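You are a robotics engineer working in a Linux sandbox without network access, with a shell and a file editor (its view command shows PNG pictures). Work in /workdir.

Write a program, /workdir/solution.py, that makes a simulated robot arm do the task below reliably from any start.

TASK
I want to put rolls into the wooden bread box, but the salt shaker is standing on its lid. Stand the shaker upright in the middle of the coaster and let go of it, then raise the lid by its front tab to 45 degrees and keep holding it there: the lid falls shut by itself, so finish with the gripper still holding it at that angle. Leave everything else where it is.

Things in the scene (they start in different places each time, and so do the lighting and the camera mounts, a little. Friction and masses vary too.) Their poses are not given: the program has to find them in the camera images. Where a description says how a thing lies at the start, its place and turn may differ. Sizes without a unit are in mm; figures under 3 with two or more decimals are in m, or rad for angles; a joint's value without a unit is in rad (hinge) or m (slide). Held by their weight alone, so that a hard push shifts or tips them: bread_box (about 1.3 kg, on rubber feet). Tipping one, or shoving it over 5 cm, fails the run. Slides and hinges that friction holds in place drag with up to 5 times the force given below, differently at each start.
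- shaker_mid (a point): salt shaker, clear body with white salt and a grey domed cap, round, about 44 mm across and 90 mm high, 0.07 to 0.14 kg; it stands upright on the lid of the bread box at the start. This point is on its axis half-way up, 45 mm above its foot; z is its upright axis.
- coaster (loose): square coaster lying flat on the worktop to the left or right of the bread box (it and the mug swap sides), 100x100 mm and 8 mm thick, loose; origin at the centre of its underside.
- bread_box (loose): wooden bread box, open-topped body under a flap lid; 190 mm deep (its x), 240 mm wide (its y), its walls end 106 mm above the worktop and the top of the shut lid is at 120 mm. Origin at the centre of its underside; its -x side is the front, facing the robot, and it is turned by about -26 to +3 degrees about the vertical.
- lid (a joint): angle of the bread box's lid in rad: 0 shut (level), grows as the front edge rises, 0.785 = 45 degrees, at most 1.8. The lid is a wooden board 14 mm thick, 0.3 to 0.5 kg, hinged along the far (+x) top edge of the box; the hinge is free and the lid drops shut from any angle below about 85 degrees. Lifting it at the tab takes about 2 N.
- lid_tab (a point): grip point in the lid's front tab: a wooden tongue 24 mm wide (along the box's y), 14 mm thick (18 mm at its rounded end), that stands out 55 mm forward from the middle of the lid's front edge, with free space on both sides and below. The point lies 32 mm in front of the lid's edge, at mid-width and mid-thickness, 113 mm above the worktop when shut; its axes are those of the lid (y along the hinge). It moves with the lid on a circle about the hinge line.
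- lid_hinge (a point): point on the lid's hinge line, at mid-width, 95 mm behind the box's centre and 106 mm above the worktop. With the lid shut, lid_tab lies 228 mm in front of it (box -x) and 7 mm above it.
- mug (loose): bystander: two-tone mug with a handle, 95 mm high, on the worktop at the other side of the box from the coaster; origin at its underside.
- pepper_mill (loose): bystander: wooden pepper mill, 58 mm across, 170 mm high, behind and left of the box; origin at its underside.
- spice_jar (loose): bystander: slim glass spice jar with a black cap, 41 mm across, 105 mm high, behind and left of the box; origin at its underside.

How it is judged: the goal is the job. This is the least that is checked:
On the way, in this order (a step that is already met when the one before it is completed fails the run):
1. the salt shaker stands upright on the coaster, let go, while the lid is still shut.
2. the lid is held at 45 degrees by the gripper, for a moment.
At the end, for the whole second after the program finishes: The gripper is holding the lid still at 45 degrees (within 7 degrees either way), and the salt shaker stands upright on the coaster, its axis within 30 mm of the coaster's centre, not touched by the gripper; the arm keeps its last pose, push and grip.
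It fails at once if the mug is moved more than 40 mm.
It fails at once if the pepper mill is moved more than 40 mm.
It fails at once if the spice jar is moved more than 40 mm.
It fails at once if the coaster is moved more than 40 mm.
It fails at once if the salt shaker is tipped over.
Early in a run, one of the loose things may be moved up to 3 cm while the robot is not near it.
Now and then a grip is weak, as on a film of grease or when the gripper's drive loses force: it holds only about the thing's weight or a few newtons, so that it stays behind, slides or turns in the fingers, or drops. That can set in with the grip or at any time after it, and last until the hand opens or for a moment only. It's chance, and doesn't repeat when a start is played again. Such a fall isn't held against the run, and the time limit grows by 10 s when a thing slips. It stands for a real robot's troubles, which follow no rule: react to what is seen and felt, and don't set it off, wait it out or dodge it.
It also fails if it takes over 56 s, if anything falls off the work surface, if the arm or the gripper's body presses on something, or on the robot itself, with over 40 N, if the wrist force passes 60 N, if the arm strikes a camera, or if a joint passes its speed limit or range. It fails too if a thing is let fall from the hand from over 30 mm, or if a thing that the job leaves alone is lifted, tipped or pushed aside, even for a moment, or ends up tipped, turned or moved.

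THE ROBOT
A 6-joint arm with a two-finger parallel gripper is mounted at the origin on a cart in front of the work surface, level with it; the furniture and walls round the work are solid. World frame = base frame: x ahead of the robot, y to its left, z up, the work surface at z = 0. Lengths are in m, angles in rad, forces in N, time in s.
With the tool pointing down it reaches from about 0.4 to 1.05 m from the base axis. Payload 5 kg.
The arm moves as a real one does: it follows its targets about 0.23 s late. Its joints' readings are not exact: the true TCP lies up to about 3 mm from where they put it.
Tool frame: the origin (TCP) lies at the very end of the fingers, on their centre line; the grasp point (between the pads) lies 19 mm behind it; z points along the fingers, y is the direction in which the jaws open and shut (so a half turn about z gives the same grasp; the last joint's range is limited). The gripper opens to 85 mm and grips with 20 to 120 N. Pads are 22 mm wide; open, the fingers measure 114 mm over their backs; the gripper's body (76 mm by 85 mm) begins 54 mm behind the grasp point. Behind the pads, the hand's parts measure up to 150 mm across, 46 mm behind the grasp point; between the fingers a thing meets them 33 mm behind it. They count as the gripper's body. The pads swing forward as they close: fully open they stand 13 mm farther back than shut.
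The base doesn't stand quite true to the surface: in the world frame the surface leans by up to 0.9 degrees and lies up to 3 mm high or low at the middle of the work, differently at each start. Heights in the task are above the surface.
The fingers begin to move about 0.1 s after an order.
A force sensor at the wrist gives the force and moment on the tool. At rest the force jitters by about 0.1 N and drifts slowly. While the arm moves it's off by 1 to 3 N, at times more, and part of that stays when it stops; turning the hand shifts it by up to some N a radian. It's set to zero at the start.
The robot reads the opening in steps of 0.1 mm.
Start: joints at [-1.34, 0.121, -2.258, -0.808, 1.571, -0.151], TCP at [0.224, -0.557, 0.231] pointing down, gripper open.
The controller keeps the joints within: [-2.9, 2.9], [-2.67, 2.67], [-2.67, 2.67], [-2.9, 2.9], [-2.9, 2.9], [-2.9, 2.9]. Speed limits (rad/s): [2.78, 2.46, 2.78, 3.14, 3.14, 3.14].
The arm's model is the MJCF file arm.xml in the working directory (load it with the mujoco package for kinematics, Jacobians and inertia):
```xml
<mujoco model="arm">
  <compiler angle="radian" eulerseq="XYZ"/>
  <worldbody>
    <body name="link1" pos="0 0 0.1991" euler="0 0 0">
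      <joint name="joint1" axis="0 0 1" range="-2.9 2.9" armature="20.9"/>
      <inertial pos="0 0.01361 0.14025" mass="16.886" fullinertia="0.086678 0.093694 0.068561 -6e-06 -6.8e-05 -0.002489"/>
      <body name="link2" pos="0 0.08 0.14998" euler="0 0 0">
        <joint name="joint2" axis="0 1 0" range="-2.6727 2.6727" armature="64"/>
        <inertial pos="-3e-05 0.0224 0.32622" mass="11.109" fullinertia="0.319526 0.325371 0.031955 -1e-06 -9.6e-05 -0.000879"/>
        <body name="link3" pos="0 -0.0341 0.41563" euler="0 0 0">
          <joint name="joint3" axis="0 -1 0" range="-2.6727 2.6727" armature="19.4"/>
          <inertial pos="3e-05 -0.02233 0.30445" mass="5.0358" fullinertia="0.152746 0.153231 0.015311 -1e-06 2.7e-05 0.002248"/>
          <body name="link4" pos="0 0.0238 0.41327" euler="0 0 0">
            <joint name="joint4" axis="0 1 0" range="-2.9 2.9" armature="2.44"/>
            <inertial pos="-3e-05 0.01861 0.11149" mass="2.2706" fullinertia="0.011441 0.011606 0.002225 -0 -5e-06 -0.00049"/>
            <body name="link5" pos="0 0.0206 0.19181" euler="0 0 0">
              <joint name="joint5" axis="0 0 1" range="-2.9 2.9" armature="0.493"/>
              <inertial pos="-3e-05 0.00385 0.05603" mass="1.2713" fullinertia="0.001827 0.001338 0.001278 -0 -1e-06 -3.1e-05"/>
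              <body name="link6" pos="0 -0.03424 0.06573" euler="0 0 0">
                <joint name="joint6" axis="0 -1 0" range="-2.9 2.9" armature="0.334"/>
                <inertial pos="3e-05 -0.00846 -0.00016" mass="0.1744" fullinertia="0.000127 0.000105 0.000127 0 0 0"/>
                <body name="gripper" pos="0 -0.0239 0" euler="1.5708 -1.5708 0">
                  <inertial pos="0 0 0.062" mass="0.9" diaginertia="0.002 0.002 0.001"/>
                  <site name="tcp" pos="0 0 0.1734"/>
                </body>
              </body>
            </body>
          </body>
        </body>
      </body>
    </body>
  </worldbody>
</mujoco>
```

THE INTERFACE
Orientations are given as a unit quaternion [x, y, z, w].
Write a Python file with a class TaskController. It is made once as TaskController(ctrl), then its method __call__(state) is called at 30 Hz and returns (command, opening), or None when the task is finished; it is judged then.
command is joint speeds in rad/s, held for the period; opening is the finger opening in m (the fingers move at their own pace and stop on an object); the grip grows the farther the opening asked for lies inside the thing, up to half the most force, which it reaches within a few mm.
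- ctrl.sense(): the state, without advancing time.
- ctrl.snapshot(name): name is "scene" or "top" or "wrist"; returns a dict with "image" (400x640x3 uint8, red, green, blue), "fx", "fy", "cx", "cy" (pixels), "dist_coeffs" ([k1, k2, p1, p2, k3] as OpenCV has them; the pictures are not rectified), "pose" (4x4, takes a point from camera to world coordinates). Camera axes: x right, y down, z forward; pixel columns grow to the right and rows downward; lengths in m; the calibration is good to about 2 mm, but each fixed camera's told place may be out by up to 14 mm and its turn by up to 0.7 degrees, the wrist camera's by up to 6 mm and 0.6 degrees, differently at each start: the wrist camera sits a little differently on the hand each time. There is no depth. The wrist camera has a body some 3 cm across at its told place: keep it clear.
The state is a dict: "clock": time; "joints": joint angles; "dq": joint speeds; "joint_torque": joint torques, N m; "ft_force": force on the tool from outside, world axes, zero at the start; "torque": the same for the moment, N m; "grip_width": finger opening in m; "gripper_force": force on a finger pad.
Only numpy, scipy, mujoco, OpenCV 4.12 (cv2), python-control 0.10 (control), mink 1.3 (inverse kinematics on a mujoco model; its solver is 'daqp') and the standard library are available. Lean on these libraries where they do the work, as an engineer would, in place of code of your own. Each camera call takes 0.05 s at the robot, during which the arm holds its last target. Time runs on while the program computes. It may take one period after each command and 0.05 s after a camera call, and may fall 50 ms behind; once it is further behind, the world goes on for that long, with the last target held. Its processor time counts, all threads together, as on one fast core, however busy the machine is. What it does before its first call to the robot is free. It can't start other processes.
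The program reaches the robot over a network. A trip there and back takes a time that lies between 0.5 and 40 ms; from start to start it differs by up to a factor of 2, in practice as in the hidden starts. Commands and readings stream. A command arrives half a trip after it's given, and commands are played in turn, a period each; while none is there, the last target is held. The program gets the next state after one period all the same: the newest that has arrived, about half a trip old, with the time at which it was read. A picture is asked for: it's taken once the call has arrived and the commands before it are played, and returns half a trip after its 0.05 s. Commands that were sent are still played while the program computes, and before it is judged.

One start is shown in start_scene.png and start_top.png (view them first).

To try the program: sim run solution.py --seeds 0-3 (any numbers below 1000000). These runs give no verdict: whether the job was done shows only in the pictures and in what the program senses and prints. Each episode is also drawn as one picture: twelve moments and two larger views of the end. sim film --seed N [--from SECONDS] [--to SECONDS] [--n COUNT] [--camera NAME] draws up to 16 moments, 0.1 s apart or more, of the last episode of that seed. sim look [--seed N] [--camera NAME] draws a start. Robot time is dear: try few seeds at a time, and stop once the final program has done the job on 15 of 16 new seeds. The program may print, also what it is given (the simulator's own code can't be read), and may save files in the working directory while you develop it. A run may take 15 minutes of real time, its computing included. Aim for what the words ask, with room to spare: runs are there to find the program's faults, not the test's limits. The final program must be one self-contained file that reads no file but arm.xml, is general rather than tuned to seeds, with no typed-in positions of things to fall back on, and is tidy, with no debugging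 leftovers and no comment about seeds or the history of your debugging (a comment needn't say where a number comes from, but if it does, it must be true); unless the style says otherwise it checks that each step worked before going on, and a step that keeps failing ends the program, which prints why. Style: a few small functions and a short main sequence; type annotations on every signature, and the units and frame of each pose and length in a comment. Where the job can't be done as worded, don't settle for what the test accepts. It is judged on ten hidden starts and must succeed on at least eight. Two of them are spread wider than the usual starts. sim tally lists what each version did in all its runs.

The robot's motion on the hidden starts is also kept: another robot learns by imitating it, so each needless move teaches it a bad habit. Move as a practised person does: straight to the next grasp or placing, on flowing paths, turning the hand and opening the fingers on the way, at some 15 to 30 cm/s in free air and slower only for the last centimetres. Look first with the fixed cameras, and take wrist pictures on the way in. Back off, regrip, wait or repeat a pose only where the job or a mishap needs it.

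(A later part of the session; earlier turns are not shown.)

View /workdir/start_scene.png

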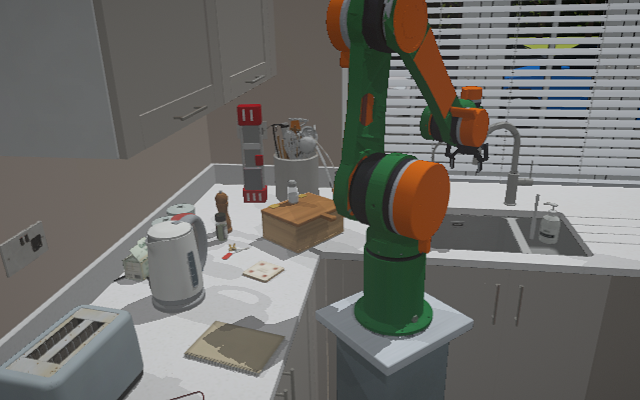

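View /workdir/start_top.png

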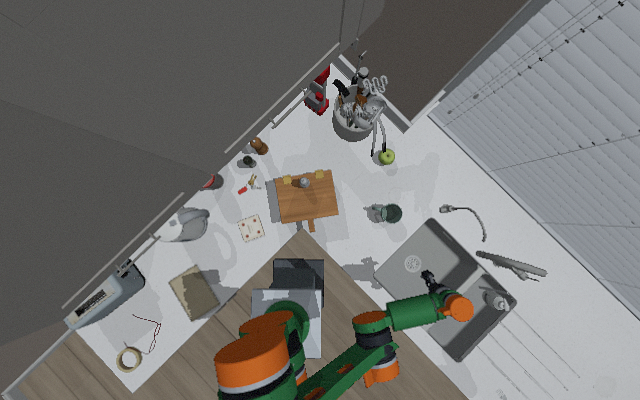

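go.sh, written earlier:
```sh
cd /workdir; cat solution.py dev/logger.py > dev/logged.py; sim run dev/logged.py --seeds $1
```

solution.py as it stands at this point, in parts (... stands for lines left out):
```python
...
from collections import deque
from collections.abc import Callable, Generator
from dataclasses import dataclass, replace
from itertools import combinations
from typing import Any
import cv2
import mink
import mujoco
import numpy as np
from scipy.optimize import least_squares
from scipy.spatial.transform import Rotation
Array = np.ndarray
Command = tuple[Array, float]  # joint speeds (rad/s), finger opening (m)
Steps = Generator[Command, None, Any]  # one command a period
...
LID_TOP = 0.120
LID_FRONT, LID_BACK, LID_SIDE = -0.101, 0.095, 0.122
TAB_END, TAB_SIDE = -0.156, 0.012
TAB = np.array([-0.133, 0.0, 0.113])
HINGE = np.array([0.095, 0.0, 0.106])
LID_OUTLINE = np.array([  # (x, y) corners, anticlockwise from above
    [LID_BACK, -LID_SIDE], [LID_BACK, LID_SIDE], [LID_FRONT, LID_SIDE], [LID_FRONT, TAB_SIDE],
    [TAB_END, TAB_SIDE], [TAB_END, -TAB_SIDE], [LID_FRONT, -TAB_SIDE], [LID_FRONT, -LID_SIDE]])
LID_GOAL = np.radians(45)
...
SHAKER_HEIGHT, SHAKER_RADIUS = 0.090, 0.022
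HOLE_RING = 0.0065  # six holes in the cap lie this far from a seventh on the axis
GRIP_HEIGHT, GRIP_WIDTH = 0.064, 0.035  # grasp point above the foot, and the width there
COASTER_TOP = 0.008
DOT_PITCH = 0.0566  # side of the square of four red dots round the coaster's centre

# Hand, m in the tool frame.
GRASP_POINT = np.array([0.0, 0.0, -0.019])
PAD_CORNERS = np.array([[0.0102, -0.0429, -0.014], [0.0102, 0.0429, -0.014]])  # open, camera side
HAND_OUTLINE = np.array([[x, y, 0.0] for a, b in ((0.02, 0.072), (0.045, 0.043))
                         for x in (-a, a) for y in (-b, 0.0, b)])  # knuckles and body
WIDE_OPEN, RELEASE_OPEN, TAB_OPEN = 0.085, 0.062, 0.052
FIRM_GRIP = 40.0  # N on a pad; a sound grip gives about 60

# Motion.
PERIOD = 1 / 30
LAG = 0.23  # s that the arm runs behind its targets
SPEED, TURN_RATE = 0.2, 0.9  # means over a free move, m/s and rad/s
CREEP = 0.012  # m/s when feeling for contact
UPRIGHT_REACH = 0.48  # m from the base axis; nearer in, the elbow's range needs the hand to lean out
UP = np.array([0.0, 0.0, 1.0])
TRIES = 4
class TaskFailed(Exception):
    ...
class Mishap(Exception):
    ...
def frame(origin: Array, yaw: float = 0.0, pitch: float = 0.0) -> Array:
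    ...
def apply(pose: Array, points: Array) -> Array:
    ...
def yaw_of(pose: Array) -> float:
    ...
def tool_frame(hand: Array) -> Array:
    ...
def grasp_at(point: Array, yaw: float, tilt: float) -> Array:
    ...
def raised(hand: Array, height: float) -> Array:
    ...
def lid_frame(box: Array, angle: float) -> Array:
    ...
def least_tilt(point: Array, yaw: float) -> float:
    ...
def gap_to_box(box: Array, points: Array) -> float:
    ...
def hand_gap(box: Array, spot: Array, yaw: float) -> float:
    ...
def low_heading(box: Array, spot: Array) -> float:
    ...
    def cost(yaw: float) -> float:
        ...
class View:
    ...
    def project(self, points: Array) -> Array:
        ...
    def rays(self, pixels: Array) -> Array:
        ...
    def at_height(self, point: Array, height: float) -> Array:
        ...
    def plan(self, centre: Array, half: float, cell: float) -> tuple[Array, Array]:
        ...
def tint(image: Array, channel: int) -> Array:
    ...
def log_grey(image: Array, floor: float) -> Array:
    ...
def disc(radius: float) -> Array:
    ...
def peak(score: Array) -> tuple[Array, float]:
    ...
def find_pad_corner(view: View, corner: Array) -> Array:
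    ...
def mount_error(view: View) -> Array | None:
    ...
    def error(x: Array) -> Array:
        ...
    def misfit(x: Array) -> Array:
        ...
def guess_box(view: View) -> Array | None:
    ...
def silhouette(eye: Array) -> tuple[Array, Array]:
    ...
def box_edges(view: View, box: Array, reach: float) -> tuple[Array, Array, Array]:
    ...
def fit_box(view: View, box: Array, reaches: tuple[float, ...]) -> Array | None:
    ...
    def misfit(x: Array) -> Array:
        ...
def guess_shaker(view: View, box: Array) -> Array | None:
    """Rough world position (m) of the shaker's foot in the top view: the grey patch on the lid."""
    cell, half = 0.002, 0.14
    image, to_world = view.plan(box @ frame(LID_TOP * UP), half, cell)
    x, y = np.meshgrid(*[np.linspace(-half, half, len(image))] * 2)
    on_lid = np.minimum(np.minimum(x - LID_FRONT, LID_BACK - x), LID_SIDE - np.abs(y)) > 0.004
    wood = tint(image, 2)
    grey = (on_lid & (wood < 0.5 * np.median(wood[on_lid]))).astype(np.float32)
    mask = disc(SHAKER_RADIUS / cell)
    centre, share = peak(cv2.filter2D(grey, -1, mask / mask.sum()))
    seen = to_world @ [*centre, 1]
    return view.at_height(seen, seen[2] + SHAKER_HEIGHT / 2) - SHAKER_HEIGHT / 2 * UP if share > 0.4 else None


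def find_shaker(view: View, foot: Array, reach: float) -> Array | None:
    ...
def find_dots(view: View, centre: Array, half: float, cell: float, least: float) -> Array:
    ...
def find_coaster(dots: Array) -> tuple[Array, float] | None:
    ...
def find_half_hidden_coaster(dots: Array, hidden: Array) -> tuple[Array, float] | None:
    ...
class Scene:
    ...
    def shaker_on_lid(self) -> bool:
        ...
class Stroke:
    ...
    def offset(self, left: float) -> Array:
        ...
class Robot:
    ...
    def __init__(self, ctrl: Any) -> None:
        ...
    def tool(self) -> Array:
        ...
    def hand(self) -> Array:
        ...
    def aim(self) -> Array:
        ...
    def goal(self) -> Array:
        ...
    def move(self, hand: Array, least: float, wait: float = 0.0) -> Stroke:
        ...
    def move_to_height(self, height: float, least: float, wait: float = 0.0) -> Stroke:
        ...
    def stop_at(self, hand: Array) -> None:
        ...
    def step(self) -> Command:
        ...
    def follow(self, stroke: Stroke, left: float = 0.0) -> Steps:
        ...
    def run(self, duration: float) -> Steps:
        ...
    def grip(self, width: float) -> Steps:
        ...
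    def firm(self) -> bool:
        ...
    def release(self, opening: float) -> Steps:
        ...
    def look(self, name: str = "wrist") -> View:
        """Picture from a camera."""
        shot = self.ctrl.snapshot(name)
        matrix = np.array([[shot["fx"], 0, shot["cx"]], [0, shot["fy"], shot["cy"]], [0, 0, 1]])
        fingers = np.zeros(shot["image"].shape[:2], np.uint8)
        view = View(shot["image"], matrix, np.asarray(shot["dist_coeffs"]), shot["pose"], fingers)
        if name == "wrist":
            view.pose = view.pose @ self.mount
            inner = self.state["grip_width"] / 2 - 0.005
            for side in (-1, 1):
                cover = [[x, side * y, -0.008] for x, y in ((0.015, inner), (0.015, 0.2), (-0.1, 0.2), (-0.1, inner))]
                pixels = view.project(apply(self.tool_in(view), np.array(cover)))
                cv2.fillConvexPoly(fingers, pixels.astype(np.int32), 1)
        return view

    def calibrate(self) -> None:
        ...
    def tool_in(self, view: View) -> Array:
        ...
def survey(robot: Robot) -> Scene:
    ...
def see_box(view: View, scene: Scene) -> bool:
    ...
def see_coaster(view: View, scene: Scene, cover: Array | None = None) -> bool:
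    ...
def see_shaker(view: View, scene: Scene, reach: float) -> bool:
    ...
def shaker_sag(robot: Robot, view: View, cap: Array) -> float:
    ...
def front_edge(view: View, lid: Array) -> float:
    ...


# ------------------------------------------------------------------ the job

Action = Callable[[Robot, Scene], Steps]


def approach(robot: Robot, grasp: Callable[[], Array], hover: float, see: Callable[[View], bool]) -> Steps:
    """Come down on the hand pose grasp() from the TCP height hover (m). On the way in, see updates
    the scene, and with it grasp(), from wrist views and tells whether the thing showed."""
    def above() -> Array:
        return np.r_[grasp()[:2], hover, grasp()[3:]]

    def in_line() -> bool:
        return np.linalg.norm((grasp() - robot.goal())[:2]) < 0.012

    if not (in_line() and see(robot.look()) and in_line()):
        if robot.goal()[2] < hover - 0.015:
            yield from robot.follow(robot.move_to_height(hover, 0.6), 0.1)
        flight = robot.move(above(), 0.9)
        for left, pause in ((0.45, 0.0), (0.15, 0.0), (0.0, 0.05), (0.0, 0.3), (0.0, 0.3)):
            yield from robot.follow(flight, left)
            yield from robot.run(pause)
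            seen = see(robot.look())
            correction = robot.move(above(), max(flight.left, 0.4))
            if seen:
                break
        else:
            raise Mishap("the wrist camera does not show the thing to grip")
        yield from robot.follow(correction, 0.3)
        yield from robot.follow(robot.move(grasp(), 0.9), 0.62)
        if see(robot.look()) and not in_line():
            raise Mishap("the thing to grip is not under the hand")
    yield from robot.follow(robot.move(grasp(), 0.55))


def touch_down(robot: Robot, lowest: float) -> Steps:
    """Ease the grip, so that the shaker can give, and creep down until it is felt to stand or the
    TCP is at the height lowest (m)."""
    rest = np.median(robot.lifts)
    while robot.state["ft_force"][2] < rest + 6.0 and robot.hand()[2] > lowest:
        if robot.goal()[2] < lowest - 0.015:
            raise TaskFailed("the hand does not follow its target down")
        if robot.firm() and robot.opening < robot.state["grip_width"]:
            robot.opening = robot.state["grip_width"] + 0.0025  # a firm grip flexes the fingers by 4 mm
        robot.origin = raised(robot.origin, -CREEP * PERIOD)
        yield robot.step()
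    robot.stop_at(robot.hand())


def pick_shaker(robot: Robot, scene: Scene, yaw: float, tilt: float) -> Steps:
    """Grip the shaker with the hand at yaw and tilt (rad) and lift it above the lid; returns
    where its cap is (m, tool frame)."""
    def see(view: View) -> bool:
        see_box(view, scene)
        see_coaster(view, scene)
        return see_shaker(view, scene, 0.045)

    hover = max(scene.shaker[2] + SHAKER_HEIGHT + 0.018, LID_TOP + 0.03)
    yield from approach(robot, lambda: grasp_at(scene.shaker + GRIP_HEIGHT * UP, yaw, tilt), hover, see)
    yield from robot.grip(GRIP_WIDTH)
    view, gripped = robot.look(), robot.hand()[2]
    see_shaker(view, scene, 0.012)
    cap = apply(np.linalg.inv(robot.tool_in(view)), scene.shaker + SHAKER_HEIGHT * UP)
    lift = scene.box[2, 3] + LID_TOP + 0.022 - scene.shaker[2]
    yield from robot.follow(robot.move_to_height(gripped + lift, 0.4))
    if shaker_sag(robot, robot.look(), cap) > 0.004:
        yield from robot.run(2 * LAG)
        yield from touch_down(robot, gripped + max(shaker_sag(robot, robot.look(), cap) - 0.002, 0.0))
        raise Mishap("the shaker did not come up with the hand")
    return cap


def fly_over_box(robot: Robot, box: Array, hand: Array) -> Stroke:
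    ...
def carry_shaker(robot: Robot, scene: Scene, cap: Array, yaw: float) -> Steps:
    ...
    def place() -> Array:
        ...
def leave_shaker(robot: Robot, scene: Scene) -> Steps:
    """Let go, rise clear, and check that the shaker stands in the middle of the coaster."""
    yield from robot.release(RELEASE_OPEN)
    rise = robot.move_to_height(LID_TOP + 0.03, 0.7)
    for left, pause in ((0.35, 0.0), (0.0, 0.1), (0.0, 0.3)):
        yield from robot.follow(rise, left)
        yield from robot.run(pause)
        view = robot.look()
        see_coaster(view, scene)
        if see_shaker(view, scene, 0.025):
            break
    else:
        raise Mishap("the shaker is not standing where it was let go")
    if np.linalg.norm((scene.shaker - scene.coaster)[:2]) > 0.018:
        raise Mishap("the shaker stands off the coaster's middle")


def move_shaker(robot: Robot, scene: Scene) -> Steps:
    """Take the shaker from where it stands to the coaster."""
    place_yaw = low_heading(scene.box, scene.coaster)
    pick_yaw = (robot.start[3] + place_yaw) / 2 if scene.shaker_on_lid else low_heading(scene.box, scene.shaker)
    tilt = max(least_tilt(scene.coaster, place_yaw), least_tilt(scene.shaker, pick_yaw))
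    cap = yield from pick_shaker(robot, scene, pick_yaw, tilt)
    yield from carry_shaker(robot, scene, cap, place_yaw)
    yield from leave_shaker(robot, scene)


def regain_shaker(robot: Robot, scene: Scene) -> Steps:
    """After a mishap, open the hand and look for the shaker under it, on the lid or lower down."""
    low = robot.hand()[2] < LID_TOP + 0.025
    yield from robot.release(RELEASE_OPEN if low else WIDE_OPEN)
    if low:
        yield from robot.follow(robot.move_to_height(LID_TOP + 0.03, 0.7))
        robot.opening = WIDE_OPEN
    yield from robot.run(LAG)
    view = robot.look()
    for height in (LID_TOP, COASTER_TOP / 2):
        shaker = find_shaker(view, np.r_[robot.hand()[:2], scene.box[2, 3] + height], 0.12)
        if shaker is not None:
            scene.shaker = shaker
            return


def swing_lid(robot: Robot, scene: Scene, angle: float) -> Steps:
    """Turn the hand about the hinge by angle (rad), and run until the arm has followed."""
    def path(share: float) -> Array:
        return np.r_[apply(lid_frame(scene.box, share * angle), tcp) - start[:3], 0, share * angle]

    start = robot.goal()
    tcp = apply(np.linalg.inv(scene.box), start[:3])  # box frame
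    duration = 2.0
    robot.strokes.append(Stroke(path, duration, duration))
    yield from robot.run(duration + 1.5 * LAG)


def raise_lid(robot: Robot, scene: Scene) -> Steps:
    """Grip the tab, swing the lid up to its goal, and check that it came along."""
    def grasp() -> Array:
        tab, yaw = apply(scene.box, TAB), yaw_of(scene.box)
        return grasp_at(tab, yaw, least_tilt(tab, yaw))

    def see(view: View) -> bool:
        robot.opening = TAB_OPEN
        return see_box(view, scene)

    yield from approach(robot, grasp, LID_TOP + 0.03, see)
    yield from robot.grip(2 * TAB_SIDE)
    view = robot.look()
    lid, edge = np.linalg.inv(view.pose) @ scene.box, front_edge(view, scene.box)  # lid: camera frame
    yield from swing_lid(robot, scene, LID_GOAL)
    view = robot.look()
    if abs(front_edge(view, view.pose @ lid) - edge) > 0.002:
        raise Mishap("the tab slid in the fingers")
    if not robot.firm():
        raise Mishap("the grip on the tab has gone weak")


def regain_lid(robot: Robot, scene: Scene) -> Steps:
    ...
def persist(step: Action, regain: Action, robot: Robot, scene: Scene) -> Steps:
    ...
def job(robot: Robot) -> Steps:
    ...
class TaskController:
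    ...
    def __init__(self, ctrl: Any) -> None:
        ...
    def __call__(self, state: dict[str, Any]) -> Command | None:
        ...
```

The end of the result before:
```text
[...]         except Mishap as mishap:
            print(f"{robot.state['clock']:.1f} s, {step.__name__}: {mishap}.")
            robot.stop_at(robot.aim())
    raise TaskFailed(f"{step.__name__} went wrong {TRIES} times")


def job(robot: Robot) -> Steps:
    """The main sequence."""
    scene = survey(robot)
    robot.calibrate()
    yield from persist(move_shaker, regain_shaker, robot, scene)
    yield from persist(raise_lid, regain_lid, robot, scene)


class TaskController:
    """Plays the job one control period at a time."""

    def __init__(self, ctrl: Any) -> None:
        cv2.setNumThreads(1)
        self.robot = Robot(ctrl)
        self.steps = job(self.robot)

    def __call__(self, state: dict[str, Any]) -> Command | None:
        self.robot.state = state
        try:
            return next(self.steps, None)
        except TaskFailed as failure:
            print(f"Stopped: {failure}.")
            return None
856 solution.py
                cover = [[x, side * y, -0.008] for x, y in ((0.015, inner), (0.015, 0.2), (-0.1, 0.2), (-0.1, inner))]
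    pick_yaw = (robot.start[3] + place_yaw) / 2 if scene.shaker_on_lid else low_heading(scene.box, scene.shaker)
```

```bash
cd /workdir; python - <<'E'
s=open('solution.py').read()
def rep(a,b):
    global s
    assert s.count(a)==1,a
    s=s.replace(a,b)
a=s.index("def approach(");b=s.index("def touch_down(")
s=s[:a]+'''def fly_above(robot: Robot, grasp: Callable[[], Array], hover: float, see: Callable[[View], bool]) -> Steps:
    """Fly to the TCP height hover (m) above the hand pose grasp(). On the way, see updates the
    scene, and with it grasp(), from wrist views and tells whether the thing showed."""
    def above() -> Array:
        return np.r_[grasp()[:2], hover, grasp()[3:]]

    if robot.goal()[2] < hover - 0.015:
        yield from robot.follow(robot.move_to_height(hover, 0.6), 0.1)
    flight = robot.move(above(), 0.9)
    for left, pause in ((0.45, 0.0), (0.15, 0.0), (0.0, 0.05), (0.0, 0.3), (0.0, 0.3)):  # s
        yield from robot.follow(flight, left)
        yield from robot.run(pause)
        seen = see(robot.look())
        correction = robot.move(above(), max(flight.left, 0.4))
        if seen:
            return (yield from robot.follow(correction, 0.3))
    raise Mishap("the wrist camera does not show the thing to grip")


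def approach(robot: Robot, grasp: Callable[[], Array], hover: float, see: Callable[[View], bool]) -> Steps:
    """Come down on the hand pose grasp(), by way of fly_above unless the hand is over it already."""
    def in_line() -> bool:
        return np.linalg.norm((grasp() - robot.goal())[:2]) < 0.012

    if not (in_line() and see(robot.look()) and in_line()):
        yield from fly_above(robot, grasp, hover, see)
    yield from robot.follow(robot.move(grasp(), 0.9), 0.62)
    if see(robot.look()) and not in_line():
        raise Mishap("the thing to grip is not under the hand")
    yield from robot.follow(robot.move(grasp(), 0.55))


'''+s[b:]
rep('''    for height in (LID_TOP, COASTER_TOP / 2):
        shaker = find_shaker(view, np.r_[robot.hand()[:2], scene.box[2, 3] + height], 0.12)''','''    for height in (scene.box[2, 3] + LID_TOP, scene.coaster[2]):
        shaker = find_shaker(view, np.r_[robot.hand()[:2], height], 0.12)''')
rep('''    pick_yaw = (robot.start[3] + place_yaw) / 2 if scene.shaker_on_lid else low_heading(scene.box, scene.shaker)
''','''    halfway = (robot.start[3] + place_yaw) / 2
    pick_yaw = halfway if scene.shaker_on_lid else low_heading(scene.box, scene.shaker)
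''')
rep('''            inner = self.state["grip_width"] / 2 - 0.005
            for side in (-1, 1):
                cover = [[x, side * y, -0.008] for x, y in ((0.015, inner), (0.015, 0.2), (-0.1, 0.2), (-0.1, inner))]
                pixels = view.project(apply(self.tool_in(view), np.array(cover)))
                cv2.fillConvexPoly(fingers, pixels.astype(np.int32), 1)
''','''            finger = FINGER_COVER + [0, self.state["grip_width"] / 2, 0]
            for side in (-1, 1):
                pixels = view.project(apply(self.tool_in(view), finger * [1, side, 1]))
                cv2.fillConvexPoly(fingers, pixels.astype(np.int32), 1)
''')
rep('''HAND_OUTLINE = ''','''FINGER_COVER = np.array([  # hides what a shut finger hides from the wrist camera, and more
    [0.015, -0.005, -0.008], [0.015, 0.17, -0.008], [-0.1, 0.17, -0.008], [-0.1, -0.005, -0.008]])
HAND_OUTLINE = ''')
open('solution.py','w').write(s)
E
sed -n '1,/^# -* the job/p' solution.py
```

```text
"""Stand the salt shaker on the coaster, then raise the bread box's lid to 45 degrees and hold it.

Lengths are in m, angles in rad, forces in N and times in s. Positions and 4x4 poses are in the
world (base) frame unless a comment says otherwise. A "hand pose" is [x, y, z, yaw, tilt]: the TCP,
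the heading of the hand's camera side, and how far the hand leans from upright towards that side.
"""
from collections import deque
from collections.abc import Callable, Generator
from dataclasses import dataclass, replace
from itertools import combinations
from typing import Any

import cv2
import mink
import mujoco
import numpy as np
from scipy.optimize import least_squares
from scipy.spatial.transform import Rotation

Array = np.ndarray
Command = tuple[Array, float]  # joint speeds (rad/s), finger opening (m)
Steps = Generator[Command, None, Any]  # one command a period

# Bread box, m in its own frame: origin under its centre, x towards the hinge, z up.
LID_TOP = 0.120
LID_FRONT, LID_BACK, LID_SIDE = -0.101, 0.095, 0.122
TAB_END, TAB_SIDE = -0.156, 0.012
TAB = np.array([-0.133, 0.0, 0.113])
HINGE = np.array([0.095, 0.0, 0.106])
LID_OUTLINE = np.array([  # (x, y) corners, anticlockwise from above
    [LID_BACK, -LID_SIDE], [LID_BACK, LID_SIDE], [LID_FRONT, LID_SIDE], [LID_FRONT, TAB_SIDE],
    [TAB_END, TAB_SIDE], [TAB_END, -TAB_SIDE], [LID_FRONT, -TAB_SIDE], [LID_FRONT, -LID_SIDE]])
LID_GOAL = np.radians(45)

# Shaker and coaster, m.
SHAKER_HEIGHT, SHAKER_RADIUS = 0.090, 0.022
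HOLE_RING = 0.0065  # six holes in the cap lie this far from a seventh on the axis
GRIP_HEIGHT, GRIP_WIDTH = 0.064, 0.035  # grasp point above the foot, and the width there
COASTER_TOP = 0.008
DOT_PITCH = 0.0566  # side of the square of four red dots round the coaster's centre

# Hand, m in the tool frame.
GRASP_POINT = np.array([0.0, 0.0, -0.019])
PAD_CORNERS = np.array([[0.0102, -0.0429, -0.014], [0.0102, 0.0429, -0.014]])  # open, camera side
FINGER_COVER = np.array([  # hides what a shut finger hides from the wrist camera, and more
    [0.015, -0.005, -0.008], [0.015, 0.17, -0.008], [-0.1, 0.17, -0.008], [-0.1, -0.005, -0.008]])
HAND_OUTLINE = np.array([[x, y, 0.0] for a, b in ((0.02, 0.072), (0.045, 0.043))
                         for x in (-a, a) for y in (-b, 0.0, b)])  # knuckles and body
WIDE_OPEN, RELEASE_OPEN, TAB_OPEN = 0.085, 0.062, 0.052
FIRM_GRIP = 40.0  # N on a pad; a sound grip gives about 60

# Motion.
PERIOD = 1 / 30
LAG = 0.23  # s that the arm runs behind its targets
SPEED, TURN_RATE = 0.2, 0.9  # means over a free move, m/s and rad/s
CREEP = 0.012  # m/s when feeling for contact
UPRIGHT_REACH = 0.48  # m from the base axis; nearer in, the elbow's range needs the hand to lean out
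UP = np.array([0.0, 0.0, 1.0])
TRIES = 4


class TaskFailed(Exception):
    """The job cannot go on; the message says why."""


class Mishap(Exception):
    """A step went wrong but may be tried again; the message says how."""


# ------------------------------------------------------------------ geometry

def frame(origin: Array, yaw: float = 0.0, pitch: float = 0.0) -> Array:
    """4x4 pose at origin (m), turned by yaw about z and then by pitch about its own y (rad)."""
    pose = np.eye(4)
    pose[:3, :3] = Rotation.from_euler("ZY", [yaw, pitch]).as_matrix()
    pose[:3, 3] = origin
    return pose


def apply(pose: Array, points: Array) -> Array:
    """Points (m) taken from a 4x4 pose's own frame to its parent frame."""
    return points @ pose[:3, :3].T + pose[:3, 3]


def yaw_of(pose: Array) -> float:
    """Heading (rad) of a 4x4 pose's x axis."""
    return float(np.arctan2(pose[1, 0], pose[0, 0]))


def tool_frame(hand: Array) -> Array:
    """4x4 world pose of the tool at a hand pose."""
    return frame(hand[:3], hand[3], hand[4]) @ np.diag([1.0, -1.0, -1.0, 1.0])


def grasp_at(point: Array, yaw: float, tilt: float) -> Array:
    """Hand pose that has the grasp point at point (m, world)."""
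    return np.r_[apply(tool_frame(np.r_[point, yaw, tilt]), -GRASP_POINT), yaw, tilt]


def raised(hand: Array, height: float) -> Array:
    """Hand pose moved straight up by height (m)."""
    return hand + np.r_[height * UP, 0, 0]


def lid_frame(box: Array, angle: float) -> Array:
    """4x4 world pose of the lid opened by angle (rad); shut, it is the box's pose."""
    return box @ frame(HINGE, pitch=angle) @ frame(-HINGE)


def least_tilt(point: Array, yaw: float) -> float:
    """Lean (rad) that lets the arm reach point (m, world) with the hand heading yaw."""
    shortfall = max(UPRIGHT_REACH - np.hypot(*point[:2]), 0.0)
    outward = max(np.cos(yaw - np.arctan2(point[1], point[0])), 0.3)
    return float(shortfall / (0.28 * outward))  # the wrist gains about 0.28 m of room a radian


def gap_to_box(box: Array, points: Array) -> float:
    """Least level distance (m) from world points to the lid and its tab; negative over them."""
    local = np.atleast_2d(apply(np.linalg.inv(box), points))
    outline = LID_OUTLINE.astype(np.float32)
    return min(-cv2.pointPolygonTest(outline, (x, y), True) for x, y, _ in local)


def hand_gap(box: Array, spot: Array, yaw: float) -> float:
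    """Room (m) between the box and the hand when, heading yaw, it is down at spot (m, world)."""
    lean = np.array([0.07 * least_tilt(spot, yaw), 0, 0])
    return gap_to_box(box, apply(frame(spot, yaw), HAND_OUTLINE + lean))


def low_heading(box: Array, spot: Array) -> float:
    """Yaw (rad) that keeps the hand clear of the box when it is down at spot (m, world).

    The hand prefers to head outwards, but no farther left than straight ahead, which keeps its
    camera away from what stands along the left wall."""
    preferred = min(np.arctan2(spot[1], spot[0]), 0.0)

    def cost(yaw: float) -> float:
        crowding = max(0.025 - hand_gap(box, spot, yaw), 0.0)
        return abs(yaw - preferred) + 5 * least_tilt(spot, yaw) ** 2 + 100 * crowding

    return min(preferred + np.radians(np.arange(-80, 50, 5)), key=cost)


# ------------------------------------------------------------------ seeing

@dataclass
class View:
    """A picture and its calibration; pose (4x4, m) takes camera to world coordinates."""
    image: Array
    matrix: Array
    distortion: Array
    pose: Array
    fingers: Array  # mask of the pixels that the gripper may cover

    def project(self, points: Array) -> Array:
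        """Pixels of world points (m)."""
        local = apply(np.linalg.inv(self.pose), points.reshape(-1, 3))
        pixels = cv2.projectPoints(local, np.zeros(3), np.zeros(3), self.matrix, self.distortion)[0]
        return pixels.reshape(*points.shape[:-1], 2)

    def rays(self, pixels: Array) -> Array:
        """World directions of the rays through pixels."""
        flat = cv2.undistortPoints(pixels.reshape(-1, 1, 2), self.matrix, self.distortion)
        return cv2.convertPointsToHomogeneous(flat)[:, 0] @ self.pose[:3, :3].T

    def at_height(self, point: Array, height: float) -> Array:
        """World point (m) at a height (m) on the line of sight through point (m, world)."""
        eye = self.pose[:3, 3]
        return eye + (point - eye) * (height - eye[2]) / (point[2] - eye[2])

    def plan(self, centre: Array, half: float, cell: float) -> tuple[Array, Array]:
        """RGB map of the xy plane of the 4x4 world pose centre, out to half (m) in cells of side
        cell (m), and the 3x3 matrix that takes its (column, row, 1) to world points (m)."""
        cells = round(half / cell)
        to_world = centre @ [[cell, 0, -cells * cell], [0, cell, -cells * cell], [0, 0, 0], [0, 0, 1]]
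        to_camera = np.linalg.inv(self.pose)[:3] @ to_world
        maps = cv2.initUndistortRectifyMap(self.matrix, self.distortion, np.linalg.inv(to_camera),
                                           np.eye(3), (2 * cells + 1,) * 2, cv2.CV_32FC1)
        return cv2.remap(self.image, *maps, cv2.INTER_LINEAR), to_world[:3]


def tint(image: Array, channel: int) -> Array:
    """Red's lead over green (1) or blue (2) as a share of the brightness; shadows change it little."""
    channels = cv2.split(image.astype(np.float32))
    return (channels[0] - channels[channel]) / (sum(channels) + 20)


def log_grey(image: Array, floor: float) -> Array:
    """Logarithm of the brightness, in which contrast depends little on the light; floor (grey
    levels) is added to keep down the noise in dark places."""
    return np.log(cv2.cvtColor(image.astype(np.float32), cv2.COLOR_RGB2GRAY) + floor)


def disc(radius: float) -> Array:
    """Round mask of a radius in pixels."""
    return cv2.getStructuringElement(cv2.MORPH_ELLIPSE, (2 * round(radius) + 1,) * 2)


def peak(score: Array) -> tuple[Array, float]:
    """(column, row) of a map's highest point, to a fraction of a pixel, and the value there."""
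    _, best, _, place = cv2.minMaxLoc(score)
    patch = cv2.getRectSubPix(score, (3, 3), place)
    before, middle, after = np.array([patch[1], patch[:, 1]]).T
    return place + (after - before) / (2 * np.maximum(2 * middle - before - after, 1e-9)), best


def find_pad_corner(view: View, corner: Array) -> Array:
    """Pixel of the dark pad's corner at corner (m, tool), in a view posed in the tool frame."""
    reach, size = 24, 61  # pixels
    outward = 1 if corner[1] > 0 else -1
    expected = view.project(corner)
    grey = log_grey(cv2.getRectSubPix(view.image, (2 * reach + size,) * 2, tuple(expected)), 15)
    score = 1.0
    for edge, order, sign in (([0, 0.006 * outward, 0], (0, 1), -1), ([-0.016, 0, 0], (1, 0), -outward)):
        line = view.project(corner + np.outer(np.linspace(0.2, 1, 40), edge)) - expected + size // 2
        kernel = np.histogram2d(line[:, 1], line[:, 0], size, [[-0.5, size - 0.5]] * 2)[0]
        slope = np.clip(sign * cv2.Sobel(grey, -1, *order), 0, None)
        score = score * cv2.matchTemplate(np.sqrt(slope), kernel.astype(np.float32), cv2.TM_CCORR)
    return expected + peak(score)[0] - reach


def mount_error(view: View) -> Array | None:
    """4x4 pose (m) of the true wrist camera in the told one, from where the wide-open pads show
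    in a view posed in the tool frame."""
    pixels = np.array([find_pad_corner(view, corner) for corner in PAD_CORNERS])

    def error(x: Array) -> Array:
        pose = frame(0.003 * x[:3])  # x is in units of the usual error: 3 mm and 5 mrad
        pose[:3, :3] = Rotation.from_rotvec(0.005 * x[3:]).as_matrix()
        return pose

    def misfit(x: Array) -> Array:
        seen = replace(view, pose=view.pose @ error(x)).project(PAD_CORNERS)
        return np.r_[(seen - pixels).ravel() / 0.5, x]

    fit = least_squares(misfit, np.zeros(6), method="lm")
    return error(fit.x) if fit.cost < 12 else None


def guess_box(view: View) -> Array | None:
    """Rough 4x4 world pose of the box in the top view: the wooden patch of the lid's size."""
    cell = 0.004
    image, to_world = view.plan(frame(np.r_[view.pose[:2, 3], LID_TOP]), 0.55, cell)
    wood = tint(image, 2)
    for threshold in (0.14, 0.11, 0.085):  # glare pales the wood
        mask = cv2.morphologyEx(cv2.inRange(wood, threshold, 0.45), cv2.MORPH_OPEN, disc(1))
        cv2.fillPoly(mask, cv2.findContours(mask, cv2.RETR_EXTERNAL, cv2.CHAIN_APPROX_SIMPLE)[0], 255)
        boards = cv2.morphologyEx(mask, cv2.MORPH_OPEN, disc(0.022 / cell))
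        for outline in cv2.findContours(boards, cv2.RETR_EXTERNAL, cv2.CHAIN_APPROX_SIMPLE)[0]:
            centre, sides, degrees = cv2.minAreaRect(outline)
            if np.allclose(np.sort(sides) * cell, [LID_BACK - LID_FRONT, 2 * LID_SIDE], atol=0.022):
                depthwise = np.radians(degrees + (90 if sides[0] > sides[1] else 0))
                return frame(to_world @ [*centre, 1] - LID_TOP * UP, np.arctan(np.tan(depthwise)))
    return None


def silhouette(eye: Array) -> tuple[Array, Array]:
    """Points (m) along the shut box's outline as seen from eye (m), and their level outward
    normals, all in the box's frame."""
    points, normals = [], []
    for start, end in zip(LID_OUTLINE, np.roll(LID_OUTLINE, -1, axis=0)):
        length = np.linalg.norm(end - start)
        along = (end - start) / length
        normal = np.array([along[1], -along[0]])
        inset, height = 0.0, LID_TOP
        if (eye[:2] - start) @ normal > 0.015:  # a side shows, so the outline is at its foot
            inset, height = (0.0, HINGE[2]) if min(start[0], end[0]) == TAB_END else (0.002, 0.004)
        for distance in np.arange(0.007, length - 0.006, 0.006):
            points.append([*(start + distance * along - inset * normal), height])
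            normals.append([*normal, 0.0])
    return np.array(points), np.array(normals)


def box_edges(view: View, box: Array, reach: float) -> tuple[Array, Array, Array]:
    """Where the wood ends, within reach (m) of the outline of the box at a 4x4 world pose.

    Returns points of the outline (m) and its outward normals, both in the box's frame, and how
    far out (m) from each point the edge is seen."""
    points, normals = silhouette(apply(np.linalg.inv(box), view.pose[:3, 3]))
    offsets = np.linspace(-reach, reach, 41)
    probes = apply(box, points[:, None] + offsets[:, None] * normals[:, None])
    pixels = view.project(probes).astype(np.float32)
    wood = tint(cv2.remap(view.image, pixels, None, cv2.INTER_LINEAR), 2)
    hidden = cv2.remap(view.fingers, pixels, None, cv2.INTER_NEAREST, borderValue=1)
    fall = cv2.filter2D(wood, -1, np.array([[1.0, 1, 1, 0, -1, -1, -1]]))
    cut, rows = 5 + np.argmax(fall[:, 5:-5], axis=1), np.arange(len(points))
    inside, outside = wood[rows, cut - 4], wood[rows, cut + 4]
    good = (inside > 0.08) & (outside < 0.65 * inside) & (hidden[rows, cut + 4] == 0)
    return points[good], normals[good], offsets[cut[good]]


def fit_box(view: View, box: Array, reaches: tuple[float, ...]) -> Array | None:
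    """4x4 world pose of the shut box fitted to its edges, searched for within each of
    reaches (m) in turn, starting from the pose box."""
    eye, height = view.pose[:3, 3], box[2, 3]
    bound = np.array([np.inf, np.inf, 0.01, np.inf])

    def misfit(x: Array) -> Array:
        seen = eye + rays * (x[2] + points[:, 2:] - eye[2]) / rays[:, 2:] - x[:3]
        local = seen @ cv2.Rodrigues(x[3] * UP)[0]
        return np.r_[np.sum((local - points) * normals, axis=1) / 0.001, (x[2] - height) / 0.002]

    for reach in reaches:
        points, normals, offsets = box_edges(view, box, reach)
        if len(points) < 30:
            return None
        rays = apply(box, points + offsets[:, None] * normals) - eye
        fit = least_squares(misfit, np.r_[box[:3, 3], yaw_of(box)], bounds=(-bound, bound),
                            loss="soft_l1", x_scale=[1, 1, 1, 10], ftol=1e-2, max_nfev=8)
        box = frame(fit.x[:3], fit.x[3])
    close = np.abs(fit.fun[:-1]) < 2
    support = np.count_nonzero(normals[close, :2], axis=0)  # edge points across and along the box
    return box if support.min() >= 10 and close.mean() > 0.75 else None


def guess_shaker(view: View, box: Array) -> Array | None:
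< truncated lines 317-319 >
... * UP), half, cell)
    x, y = np.meshgrid(*[np.linspace(-half, half, len(image))] * 2)
    on_lid = np.minimum(np.minimum(x - LID_FRONT, LID_BACK - x), LID_SIDE - np.abs(y)) > 0.004
    wood = tint(image, 2)
    grey = (on_lid & (wood < 0.5 * np.median(wood[on_lid]))).astype(np.float32)
    mask = disc(SHAKER_RADIUS / cell)
    centre, share = peak(cv2.filter2D(grey, -1, mask / mask.sum()))
    seen = to_world @ [*centre, 1]
    return view.at_height(seen, seen[2] + SHAKER_HEIGHT / 2) - SHAKER_HEIGHT / 2 * UP if share > 0.4 else None


def find_shaker(view: View, foot: Array, reach: float) -> Array | None:
    """World position (m) of the upright shaker's foot, by the seven holes in its cap; it is looked
    for on the level of foot (m, world) and within reach (m) of it."""
    cell = 0.0005
    ring = HOLE_RING / cell
    image, to_world = view.plan(frame(foot + SHAKER_HEIGHT * UP), reach + HOLE_RING, cell)
    dark = cv2.morphologyEx(cv2.GaussianBlur(log_grey(image, 80), (0, 0), 1), cv2.MORPH_BLACKHAT, disc(4))
    dark = cv2.GaussianBlur(np.sqrt(np.maximum(dark - 0.01, 0)), (0, 0), 1)
    metal = (np.abs(cv2.blur(tint(image, 2), (3, 3))) < 0.08) & (cv2.dilate(image[..., 1], disc(4)) > 40)
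    edge = round(ring)
    size = len(dark) - 2 * edge
    score = np.zeros((size, size), np.float32)
    for turn in np.radians(np.arange(0, 60, 7.5)):
        holes = ring * np.exp(1j * (turn + np.pi / 3 * np.arange(6)))
        gaps = np.outer(holes * np.exp(1j * np.pi / 6), [1, 1 / np.sqrt(3)]).ravel()
        on, off = ([dark[edge + round(p.imag):, edge + round(p.real):][:size, :size] for p in places]
                   for places in (np.r_[holes, 0], gaps))
        score = np.maximum(score, (np.mean(on, axis=0) + np.min(on, axis=0)) / 2 - np.mean(off, axis=0))
    centre, contrast = peak(score * cv2.erode(metal.astype(np.uint8), disc(ring + 4))[edge:-edge, edge:-edge])
    return to_world @ [*(centre + edge), 1] - SHAKER_HEIGHT * UP if contrast > 0.17 else None


def find_dots(view: View, centre: Array, half: float, cell: float, least: float) -> Array:
    """World positions (m) of red dots of at least the area least (m^2), on the level of centre
    (m, world) and out to half (m) from it; cell (m) is the finest detail to look at."""
    image, to_world = view.plan(frame(centre), half, cell)
    red = tint(image, 1)
    spots = (cv2.morphologyEx(red, cv2.MORPH_TOPHAT, disc(0.013 / cell)) > 0.035) & (red > 0.04)
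    _, _, stats, places = cv2.connectedComponentsWithStats(spots.astype(np.uint8))
    area, extent = stats[:, 4] * cell ** 2, stats[:, 2:4].max(axis=1) * cell
    places = places[(area > least) & (area > 0.45 * extent ** 2) & (extent < 0.026)]
    return np.c_[places, np.ones(len(places))] @ to_world.T


def find_coaster(dots: Array) -> tuple[Array, float] | None:
    """Middle (m, world) of the coaster's square, made out from three or four of dots (m, world),
    and its seen size over its true size."""
    best, least = None, 0.011
    for one, other in combinations(dots, 2):
        size = np.linalg.norm(other - one) / (DOT_PITCH * np.sqrt(2))
        if abs(size - 1) < 0.09:
            middle, across = (one + other) / 2, np.cross(UP / 2, other - one)
            misses = [np.linalg.norm(dots - middle - side * across, axis=1).min() for side in (-1, 1)]
            error = min(misses) + 0.5 * min(max(misses), 0.012) + 0.025 * abs(size - 1)
            if error < least:
                best, least = (middle, size), error
    return best


def find_half_hidden_coaster(dots: Array, hidden: Array) -> tuple[Array, float] | None:
    """Like find_coaster, from two neighbouring dots; the others lie towards hidden (m, world)."""
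    for one, other in combinations(dots, 2):
        size = np.linalg.norm(other - one) / DOT_PITCH
        if abs(size - 1) < 0.06:
            side, across = (one + other) / 2, np.cross(UP / 2, other - one)
            return side + np.sign(across @ (hidden - side)) * across, size
    return None


@dataclass
class Scene:
    """Where the things were last seen, in the world frame (m)."""
    box: Array  # 4x4 pose
    shaker: Array  # middle of its foot
    coaster: Array  # middle of its top
    coaster_checked: bool = False  # whether the wrist camera has seen the coaster

    @property
    def shaker_on_lid(self) -> bool:
        """Whether the shaker stands on the box rather than beside it."""
        return self.shaker[2] > LID_TOP / 2


# ------------------------------------------------------------------ the robot

@dataclass
class Stroke:
    """One smooth movement; path takes the share done (0 to 1) to a change of hand pose."""
    path: Callable[[float], Array]
    duration: float  # s
    left: float  # s until it ends; more than duration while it waits to start

    def offset(self, left: float) -> Array:
        """Change of hand pose made when left (s) remains; it starts and ends at rest."""
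        share = np.clip(1 - left / self.duration, 0, 1)
        return self.path(share ** 2 * (3 - 2 * share))


class Robot:
    """The arm and its cameras. Strokes that overlap in time add up, so that corners are rounded
    and corrections are made without stopping."""

    def __init__(self, ctrl: Any) -> None:
        model = mujoco.MjModel.from_xml_path("arm.xml")
        self.ctrl = ctrl
        self.target, self.actual = mink.Configuration(model), mink.Configuration(model)
        self.task = mink.FrameTask("tcp", "site", position_cost=1.0, orientation_cost=0.2)
        self.limits = [mink.ConfigurationLimit(model, min_distance_from_limits=0.028),
                       mink.VelocityLimit(model, {f"joint{i}": 1.8 for i in range(1, 7)})]
        self.state = ctrl.sense()
        self.target.update(self.state["joints"])
        self.opening = WIDE_OPEN  # m
        self.lost_below = 0.0  # finger opening (m) at which a held thing is gone; 0 if none is held
        self.lifts: deque[float] = deque(maxlen=20)  # latest upward forces on the tool, N
        self.mount = np.eye(4)  # pose of the true wrist camera in the told one
        self.wrist = np.eye(4)  # pose of the true wrist camera in the tool frame
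        self.strokes: list[Stroke] = []
        self.start = self.origin = self.hand()  # hand poses: the first, and where the strokes begin

    def tool(self) -> Array:
        """Measured 4x4 world pose of the tool."""
        self.actual.update(self.state["joints"])
        return self.actual.get_transform_frame_to_world("tcp", "site").as_matrix()

    def hand(self) -> Array:
        """Measured hand pose."""
        tool = self.tool()
        return np.r_[tool[:3, 3], np.arctan2(tool[0, 1], -tool[1, 1]), np.arctan2(-tool[2, 0], -tool[2, 2])]

    def aim(self) -> Array:
        """Hand pose being commanded now."""
        return self.origin + sum(stroke.offset(stroke.left) for stroke in self.strokes)

    def goal(self) -> Array:
        """Hand pose at which the strokes under way will end."""
        return self.origin + sum(stroke.offset(0.0) for stroke in self.strokes)

    def move(self, hand: Array, least: float, wait: float = 0.0) -> Stroke:
        """Add a straight stroke that brings the goal to a hand pose; it starts after wait (s)
        and takes at least least (s)."""
        change = hand - self.goal()
        duration = max(least, np.linalg.norm(change[:3]) / SPEED, np.abs(change[3:]).max() / TURN_RATE)
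        self.strokes.append(Stroke(lambda share: share * change, duration, wait + duration))
        return self.strokes[-1]

    def move_to_height(self, height: float, least: float, wait: float = 0.0) -> Stroke:
        """Like move, but straight up or down, until the TCP is at height (m)."""
        return self.move(raised(self.goal(), height - self.goal()[2]), least, wait)

    def stop_at(self, hand: Array) -> None:
        """Drop all strokes and stay at a nearby hand pose."""
        self.origin, self.strokes = hand, []

    def step(self) -> Command:
        """Advance the strokes by one period, unless a held thing has been lost."""
        if self.state["grip_width"] < self.lost_below:
            self.lost_below = 0.0
            raise Mishap("the grip slipped off")
        self.lifts.append(self.state["ft_force"][2])
        for stroke in self.strokes:
            stroke.left = max(stroke.left - PERIOD, 0.0)
        self.origin = self.origin + sum(stroke.offset(0.0) for stroke in self.strokes if not stroke.left)
        self.strokes = [stroke for stroke in self.strokes if stroke.left]
        self.task.set_target(mink.SE3.from_matrix(tool_frame(self.aim())))
        speeds = mink.solve_ik(self.target, [self.task], PERIOD, "daqp", damping=1e-6, limits=self.limits)
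        self.target.integrate_inplace(speeds, PERIOD)
        return speeds, self.opening

    def follow(self, stroke: Stroke, left: float = 0.0) -> Steps:
        """Run until stroke has at most left (s) to go."""
        while stroke.left > left:
            yield self.step()

    def run(self, duration: float) -> Steps:
        """Run for duration (s)."""
        for _ in range(round(duration / PERIOD)):
            yield self.step()

    def grip(self, width: float) -> Steps:
        """Close on a thing about width (m) across, and check that it is in the fingers."""
        self.opening = width - 0.012
        widths = []
        while len(widths) < 9 or widths[-3] - widths[-1] > 0.0003:
            yield self.step()
            widths.append(self.state["grip_width"])
        if not width - 0.005 < widths[-1] < width + 0.011:
            raise Mishap(f"the fingers stopped at {1000 * widths[-1]:.0f} mm")
        self.lost_below = self.opening + 0.003

    def firm(self) -> bool:
        """Whether the pads press with about their full force."""
        return self.state["gripper_force"] > FIRM_GRIP

    def release(self, opening: float) -> Steps:
        """Open to opening (m), and run until the fingers are most of the way there."""
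        self.opening, self.lost_below = opening, 0.0
        for _ in range(30):
            if self.state["grip_width"] > opening - 0.012:
                break
            yield self.step()

    def look(self, name: str = "wrist") -> View:
        """Picture from a camera."""
        shot = self.ctrl.snapshot(name)
        matrix = np.array([[shot["fx"], 0, shot["cx"]], [0, shot["fy"], shot["cy"]], [0, 0, 1]])
        fingers = np.zeros(shot["image"].shape[:2], np.uint8)
        view = View(shot["image"], matrix, np.asarray(shot["dist_coeffs"]), shot["pose"], fingers)
        if name == "wrist":
            view.pose = view.pose @ self.mount
            finger = FINGER_COVER + [0, self.state["grip_width"] / 2, 0]
            for side in (-1, 1):
                pixels = view.project(apply(self.tool_in(view), finger * [1, side, 1]))
                cv2.fillConvexPoly(fingers, pixels.astype(np.int32), 1)
        return view

    def calibrate(self) -> None:
        """Find how the wrist camera sits on the hand, with the arm at rest and the fingers open."""
        view = self.look()
        self.wrist = np.linalg.inv(self.tool()) @ view.pose
        mount = mount_error(replace(view, pose=self.wrist))
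        if mount is None:
            print("The pads were not made out; the wrist camera's told mount is used.")
        else:
            self.mount, self.wrist = mount, self.wrist @ mount

    def tool_in(self, view: View) -> Array:
        """4x4 world pose that the tool had when a wrist view was taken."""
        return view.pose @ np.linalg.inv(self.wrist)


# ------------------------------------------------------------------ keeping track of the scene

def survey(robot: Robot) -> Scene:
    """Find the box, the shaker and the coaster with the top camera."""
    for _ in range(TRIES):
        view = robot.look("top")
        box = guess_box(view)
        if box is None:
            continue
        shaker = guess_shaker(view, box)
        coaster = find_coaster(find_dots(view, np.r_[box[:2, 3], COASTER_TOP], 0.66, 0.004, 60e-6))
        if shaker is not None and coaster is not None:
            return Scene(box, shaker, coaster[0])
    raise TaskFailed("the top camera does not show the box, the shaker on it and the coaster")


def see_box(view: View, scene: Scene) -> bool:
    """Update the box, and what was placed by it, from a wrist view; returns whether it showed."""
    for reaches in ((0.012, 0.006), (0.07, 0.02, 0.006)):
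        box = fit_box(view, scene.box, reaches)
        if box is not None:
            break
    else:
        return False
    if scene.shaker_on_lid:
        scene.shaker = apply(box @ np.linalg.inv(scene.box), scene.shaker)
    if not scene.coaster_checked:  # it shares the top camera's error with the box
        scene.coaster = scene.coaster + box[:3, 3] - scene.box[:3, 3]
    scene.box = box
    return True


def see_coaster(view: View, scene: Scene, cover: Array | None = None) -> bool:
    """Update the coaster from a wrist view, in which a thing at cover (m, world) may hide half of
    it; returns whether it showed."""
    dots = find_dots(view, scene.coaster, 0.12, 0.0015, 135e-6)
    found = find_coaster(dots)
    if found is None and cover is not None:
        found = find_half_hidden_coaster(dots, view.at_height(cover, scene.coaster[2]))
    if found is None:
        return False
    middle, size = found
    by_size = view.pose[2, 3] - (view.pose[2, 3] - middle[2]) / size
    by_box = scene.box[2, 3] + COASTER_TOP  # both heights are good to a few mm
    scene.coaster = view.at_height(middle, by_box + np.clip((by_size - by_box) / 2, -0.004, 0.004))
    scene.coaster_checked = True
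    return True


def see_shaker(view: View, scene: Scene, reach: float) -> bool:
    """Update the shaker from a wrist view, searching within reach (m); returns whether it showed."""
    shaker = find_shaker(view, scene.shaker, reach)
    if shaker is not None:
        scene.shaker = shaker
    return shaker is not None


def shaker_sag(robot: Robot, view: View, cap: Array) -> float:
    """How far (m) the held shaker's cap shows to have sunk from cap (m, tool frame)."""
    expected, eye = apply(robot.tool_in(view), cap), view.pose[:3, 3]
    for depth in (0.0, 0.012, 0.024):
        foot = find_shaker(view, expected - (SHAKER_HEIGHT + depth) * UP, 0.012)
        if foot is not None:
            sight = foot + SHAKER_HEIGHT * UP - eye
            return float(np.linalg.lstsq(np.c_[UP, sight], expected - eye, rcond=None)[0][0])
    return 0.0


def front_edge(view: View, lid: Array) -> float:
    """How far (m) the lid's front edge shows in front of where the 4x4 world pose lid has it."""
    _, normals, offsets = box_edges(view, lid, 0.015)
    front = offsets[normals[:, 0] < 0]
    if len(front) < 4:
        raise Mishap("the wrist camera does not show the lid's edge at the fingers")
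    return float(np.median(front))


# ------------------------------------------------------------------ the job
```

```bash
cd /workdir; python - <<'E'
s=open('solution.py').read()
def rep(a,b):
    global s
    assert s.count(a)==1,a
    s=s.replace(a,b)
a=s.index("    def rays(");b=s.index("    def at_height(");s=s[:a]+s[b:]
rep("height: float, least: float, wait: float = 0.0) -> Stroke:","height: float, least: float) -> Stroke:")
rep("height - self.goal()[2]), least, wait)","height - self.goal()[2]), least)")
rep('''    coaster_checked: bool = False  # whether the wrist camera has seen the coaster
''','''    shaker_checked: bool = False  # whether the wrist camera has seen it yet
    coaster_checked: bool = False  # likewise
''')
rep('''        scene.shaker = apply(box @ np.linalg.inv(scene.box), scene.shaker)
''','''        carried = apply(box @ np.linalg.inv(scene.box), scene.shaker)
        scene.shaker = np.r_[scene.shaker[:2], carried[2]] if scene.shaker_checked else carried
''')
rep('''        scene.shaker = shaker
    return shaker is not None''','''        scene.shaker, scene.shaker_checked = shaker, True
    return shaker is not None''')
rep('''    """How far (m) the lid's front edge shows in front of where the 4x4 world pose lid has it."""''','''    """How far (m) the lid's front edge shows in front of where the 4x4 world pose lid has it;
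    NaN if it does not show."""''')
rep('''    if len(front) < 4:
        raise Mishap("the wrist camera does not show the lid's edge at the fingers")
    return float(np.median(front))''','''    return float(np.median(front)) if len(front) >= 4 else np.nan''')
rep('''    """How far (m) the held shaker's cap shows to have sunk from cap (m, tool frame)."""''','''    """How far (m) the held shaker's cap shows to have sunk from cap (m, tool frame); 0 if it does
    not show."""''')
rep('''    seen = to_world @ [*centre, 1]
    return view.at_height(seen, seen[2] + SHAKER_HEIGHT / 2) - SHAKER_HEIGHT / 2 * UP if share > 0.4 else None''','''    middle = view.at_height(to_world @ [*centre, 1], LID_TOP + SHAKER_HEIGHT / 2)
    return middle - SHAKER_HEIGHT / 2 * UP if share > 0.4 else None''')
rep('''    cell = 0.004
''','''    cell = 0.004  # m
''')
rep("    cell, half = 0.002, 0.14\n","    cell, half = 0.002, 0.14  # m\n")
rep("    cell = 0.0005\n    ring = HOLE_RING / cell\n","    cell = 0.0005  # m\n    ring = HOLE_RING / cell\n")
rep("np.array([np.inf, np.inf, 0.01, np.inf])\n","np.array([np.inf, np.inf, 0.01, np.inf])  # on the box's x, y, z (m, world) and yaw\n")
rep("    duration = 2.0\n","    duration = 2.0  # s\n")
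rep('''    lid, edge = np.linalg.inv(view.pose) @ scene.box, front_edge(view, scene.box)  # lid: camera frame
''','''    lid = np.linalg.inv(view.pose) @ scene.box  # 4x4 pose in the camera's frame, m
    edge = front_edge(view, scene.box)
''')
rep("    for left, pause in ((0.35, 0.0), (0.0, 0.1), (0.0, 0.3)):\n","    for left, pause in ((0.35, 0.0), (0.0, 0.1), (0.0, 0.3)):  # s\n")
rep("0.018, LID_TOP + 0.03)\n","0.018, OVER_LID)  # m, world z\n")
s=s.replace("LID_TOP + 0.03,","OVER_LID,")
rep("low = robot.hand()[2] < LID_TOP + 0.025","low = robot.hand()[2] < OVER_LID - 0.005")
rep("UP = np.array","OVER_LID = LID_TOP + 0.03  # m, world z of the TCP when the empty hand passes over the lid\nUP = np.array")
rep("    lift = scene.box[2, 3] + LID_TOP + 0.022 - scene.shaker[2]\n","    lift = scene.box[2, 3] + LID_TOP + 0.022 - scene.shaker[2]  # m\n")
open('solution.py','w').write(s)
E
grep -n "LID_TOP + 0.03" solution.py; python -m pyflakes solution.py 2>/dev/null; bash dev/go.sh 200-207 | grep -v -e drawn -e printed
```

```text
58:OVER_LID = LID_TOP + 0.03  # m, world z of the TCP when the empty hand passes over the lid
seed 200: ran (15.22 s)
  peaks (forces smoothed over 0.04 s; joint_speed as a share of its limit): {'wrist_N': 15.88, 'joint_speed': 0.42}
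    dev/r_218475475.pkl {'t': 13.9, 'creep': 29, 'Ftd': 18, 'g': 8, 'off': [0.2, -1.1], 'sag': [-0.1, -0.0, -0.1], 'edge': [-0.7, 0.0], 'Fsw': 10, 'gend': 59, 'q3': -2.626}
seed 201: ran (14.63 s)
  peaks (forces smoothed over 0.04 s; joint_speed as a share of its limit): {'wrist_N': 22.52, 'joint_speed': 0.4}
    dev/r_218475481.pkl {'t': 13.3, 'creep': 27, 'Ftd': 25, 'g': 7, 'off': [-1.7, 0.0], 'sag': [-0.1, -0.1, -0.2], 'edge': [0.0, 0.0], 'Fsw': 11, 'gend': 59, 'q3': -2.643}
seed 202: ran (13.17 s)
  peaks (forces smoothed over 0.04 s; joint_speed as a share of its limit): {'wrist_N': 14.17, 'joint_speed': 0.38}
    dev/r_218475471.pkl {'t': 11.8, 'creep': 31, 'Ftd': 15, 'g': 8, 'off': [-0.4, -1.2], 'sag': [-0.1, -0.1, -0.1], 'edge': [0.0, 0.0], 'Fsw': 7, 'gend': 59, 'q3': -2.637}
seed 203: ran (14.4 s)
  peaks (forces smoothed over 0.04 s; joint_speed as a share of its limit): {'wrist_N': 18.28, 'joint_speed': 0.38}
    dev/r_218475470.pkl {'t': 13.0, 'creep': 32, 'Ftd': 22, 'g': 7, 'off': [1.1, -0.1], 'sag': [-0.1, -0.1, -0.1], 'edge': [0.0, 0.8], 'Fsw': 7, 'gend': 59, 'q3': -2.637}
seed 204: ran (14.12 s)
  peaks (forces smoothed over 0.04 s; joint_speed as a share of its limit): {'wrist_N': 25.86, 'joint_speed': 0.42}
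    dev/r_218511216.pkl {'t': 12.8, 'creep': 28, 'Ftd': 29, 'g': 9, 'off': [-1.6, 0.6], 'sag': [-0.1, -0.2, -0.1], 'edge': [-0.7, -0.7], 'Fsw': 17, 'gend': 59, 'q3': -2.644}
seed 205: ran (16.08 s)
  peaks (forces smoothed over 0.04 s; joint_speed as a share of its limit): {'wrist_N': 22.84, 'joint_speed': 0.43}
    dev/r_218516454.pkl {'t': 14.7, 'creep': 31, 'Ftd': 26, 'g': 9, 'off': [0.2, 0.1], 'sag': [-0.3, 0.1, -0.2], 'edge': [-0.7, -0.7], 'Fsw': 9, 'gend': 59, 'q3': -2.642}
seed 206: ran (14.43 s)
  peaks (forces smoothed over 0.04 s; joint_speed as a share of its limit): {'wrist_N': 21.85, 'joint_speed': 0.4}
    dev/r_218521514.pkl {'t': 13.1, 'creep': 32, 'Ftd': 25, 'g': 10, 'off': [-1.1, 1.6], 'sag': [-0.3, -0.4, -0.5], 'edge': [-0.7, 0.0], 'Fsw': 15, 'gend': 59, 'q3': -2.638}
seed 207: ran (14.02 s)
  peaks (forces smoothed over 0.04 s; joint_speed as a share of its limit): {'wrist_N': 23.96, 'joint_speed': 0.41}
    dev/r_218522338.pkl {'t': 12.7, 'creep': 29, 'Ftd': 27, 'g': 10, 'off': [0.0, -0.8], 'sag': [-0.2, -0.1, -0.1], 'edge': [0.0, 0.0], 'Fsw': 15, 'gend': 59, 'q3': -2.635}
8 run
```

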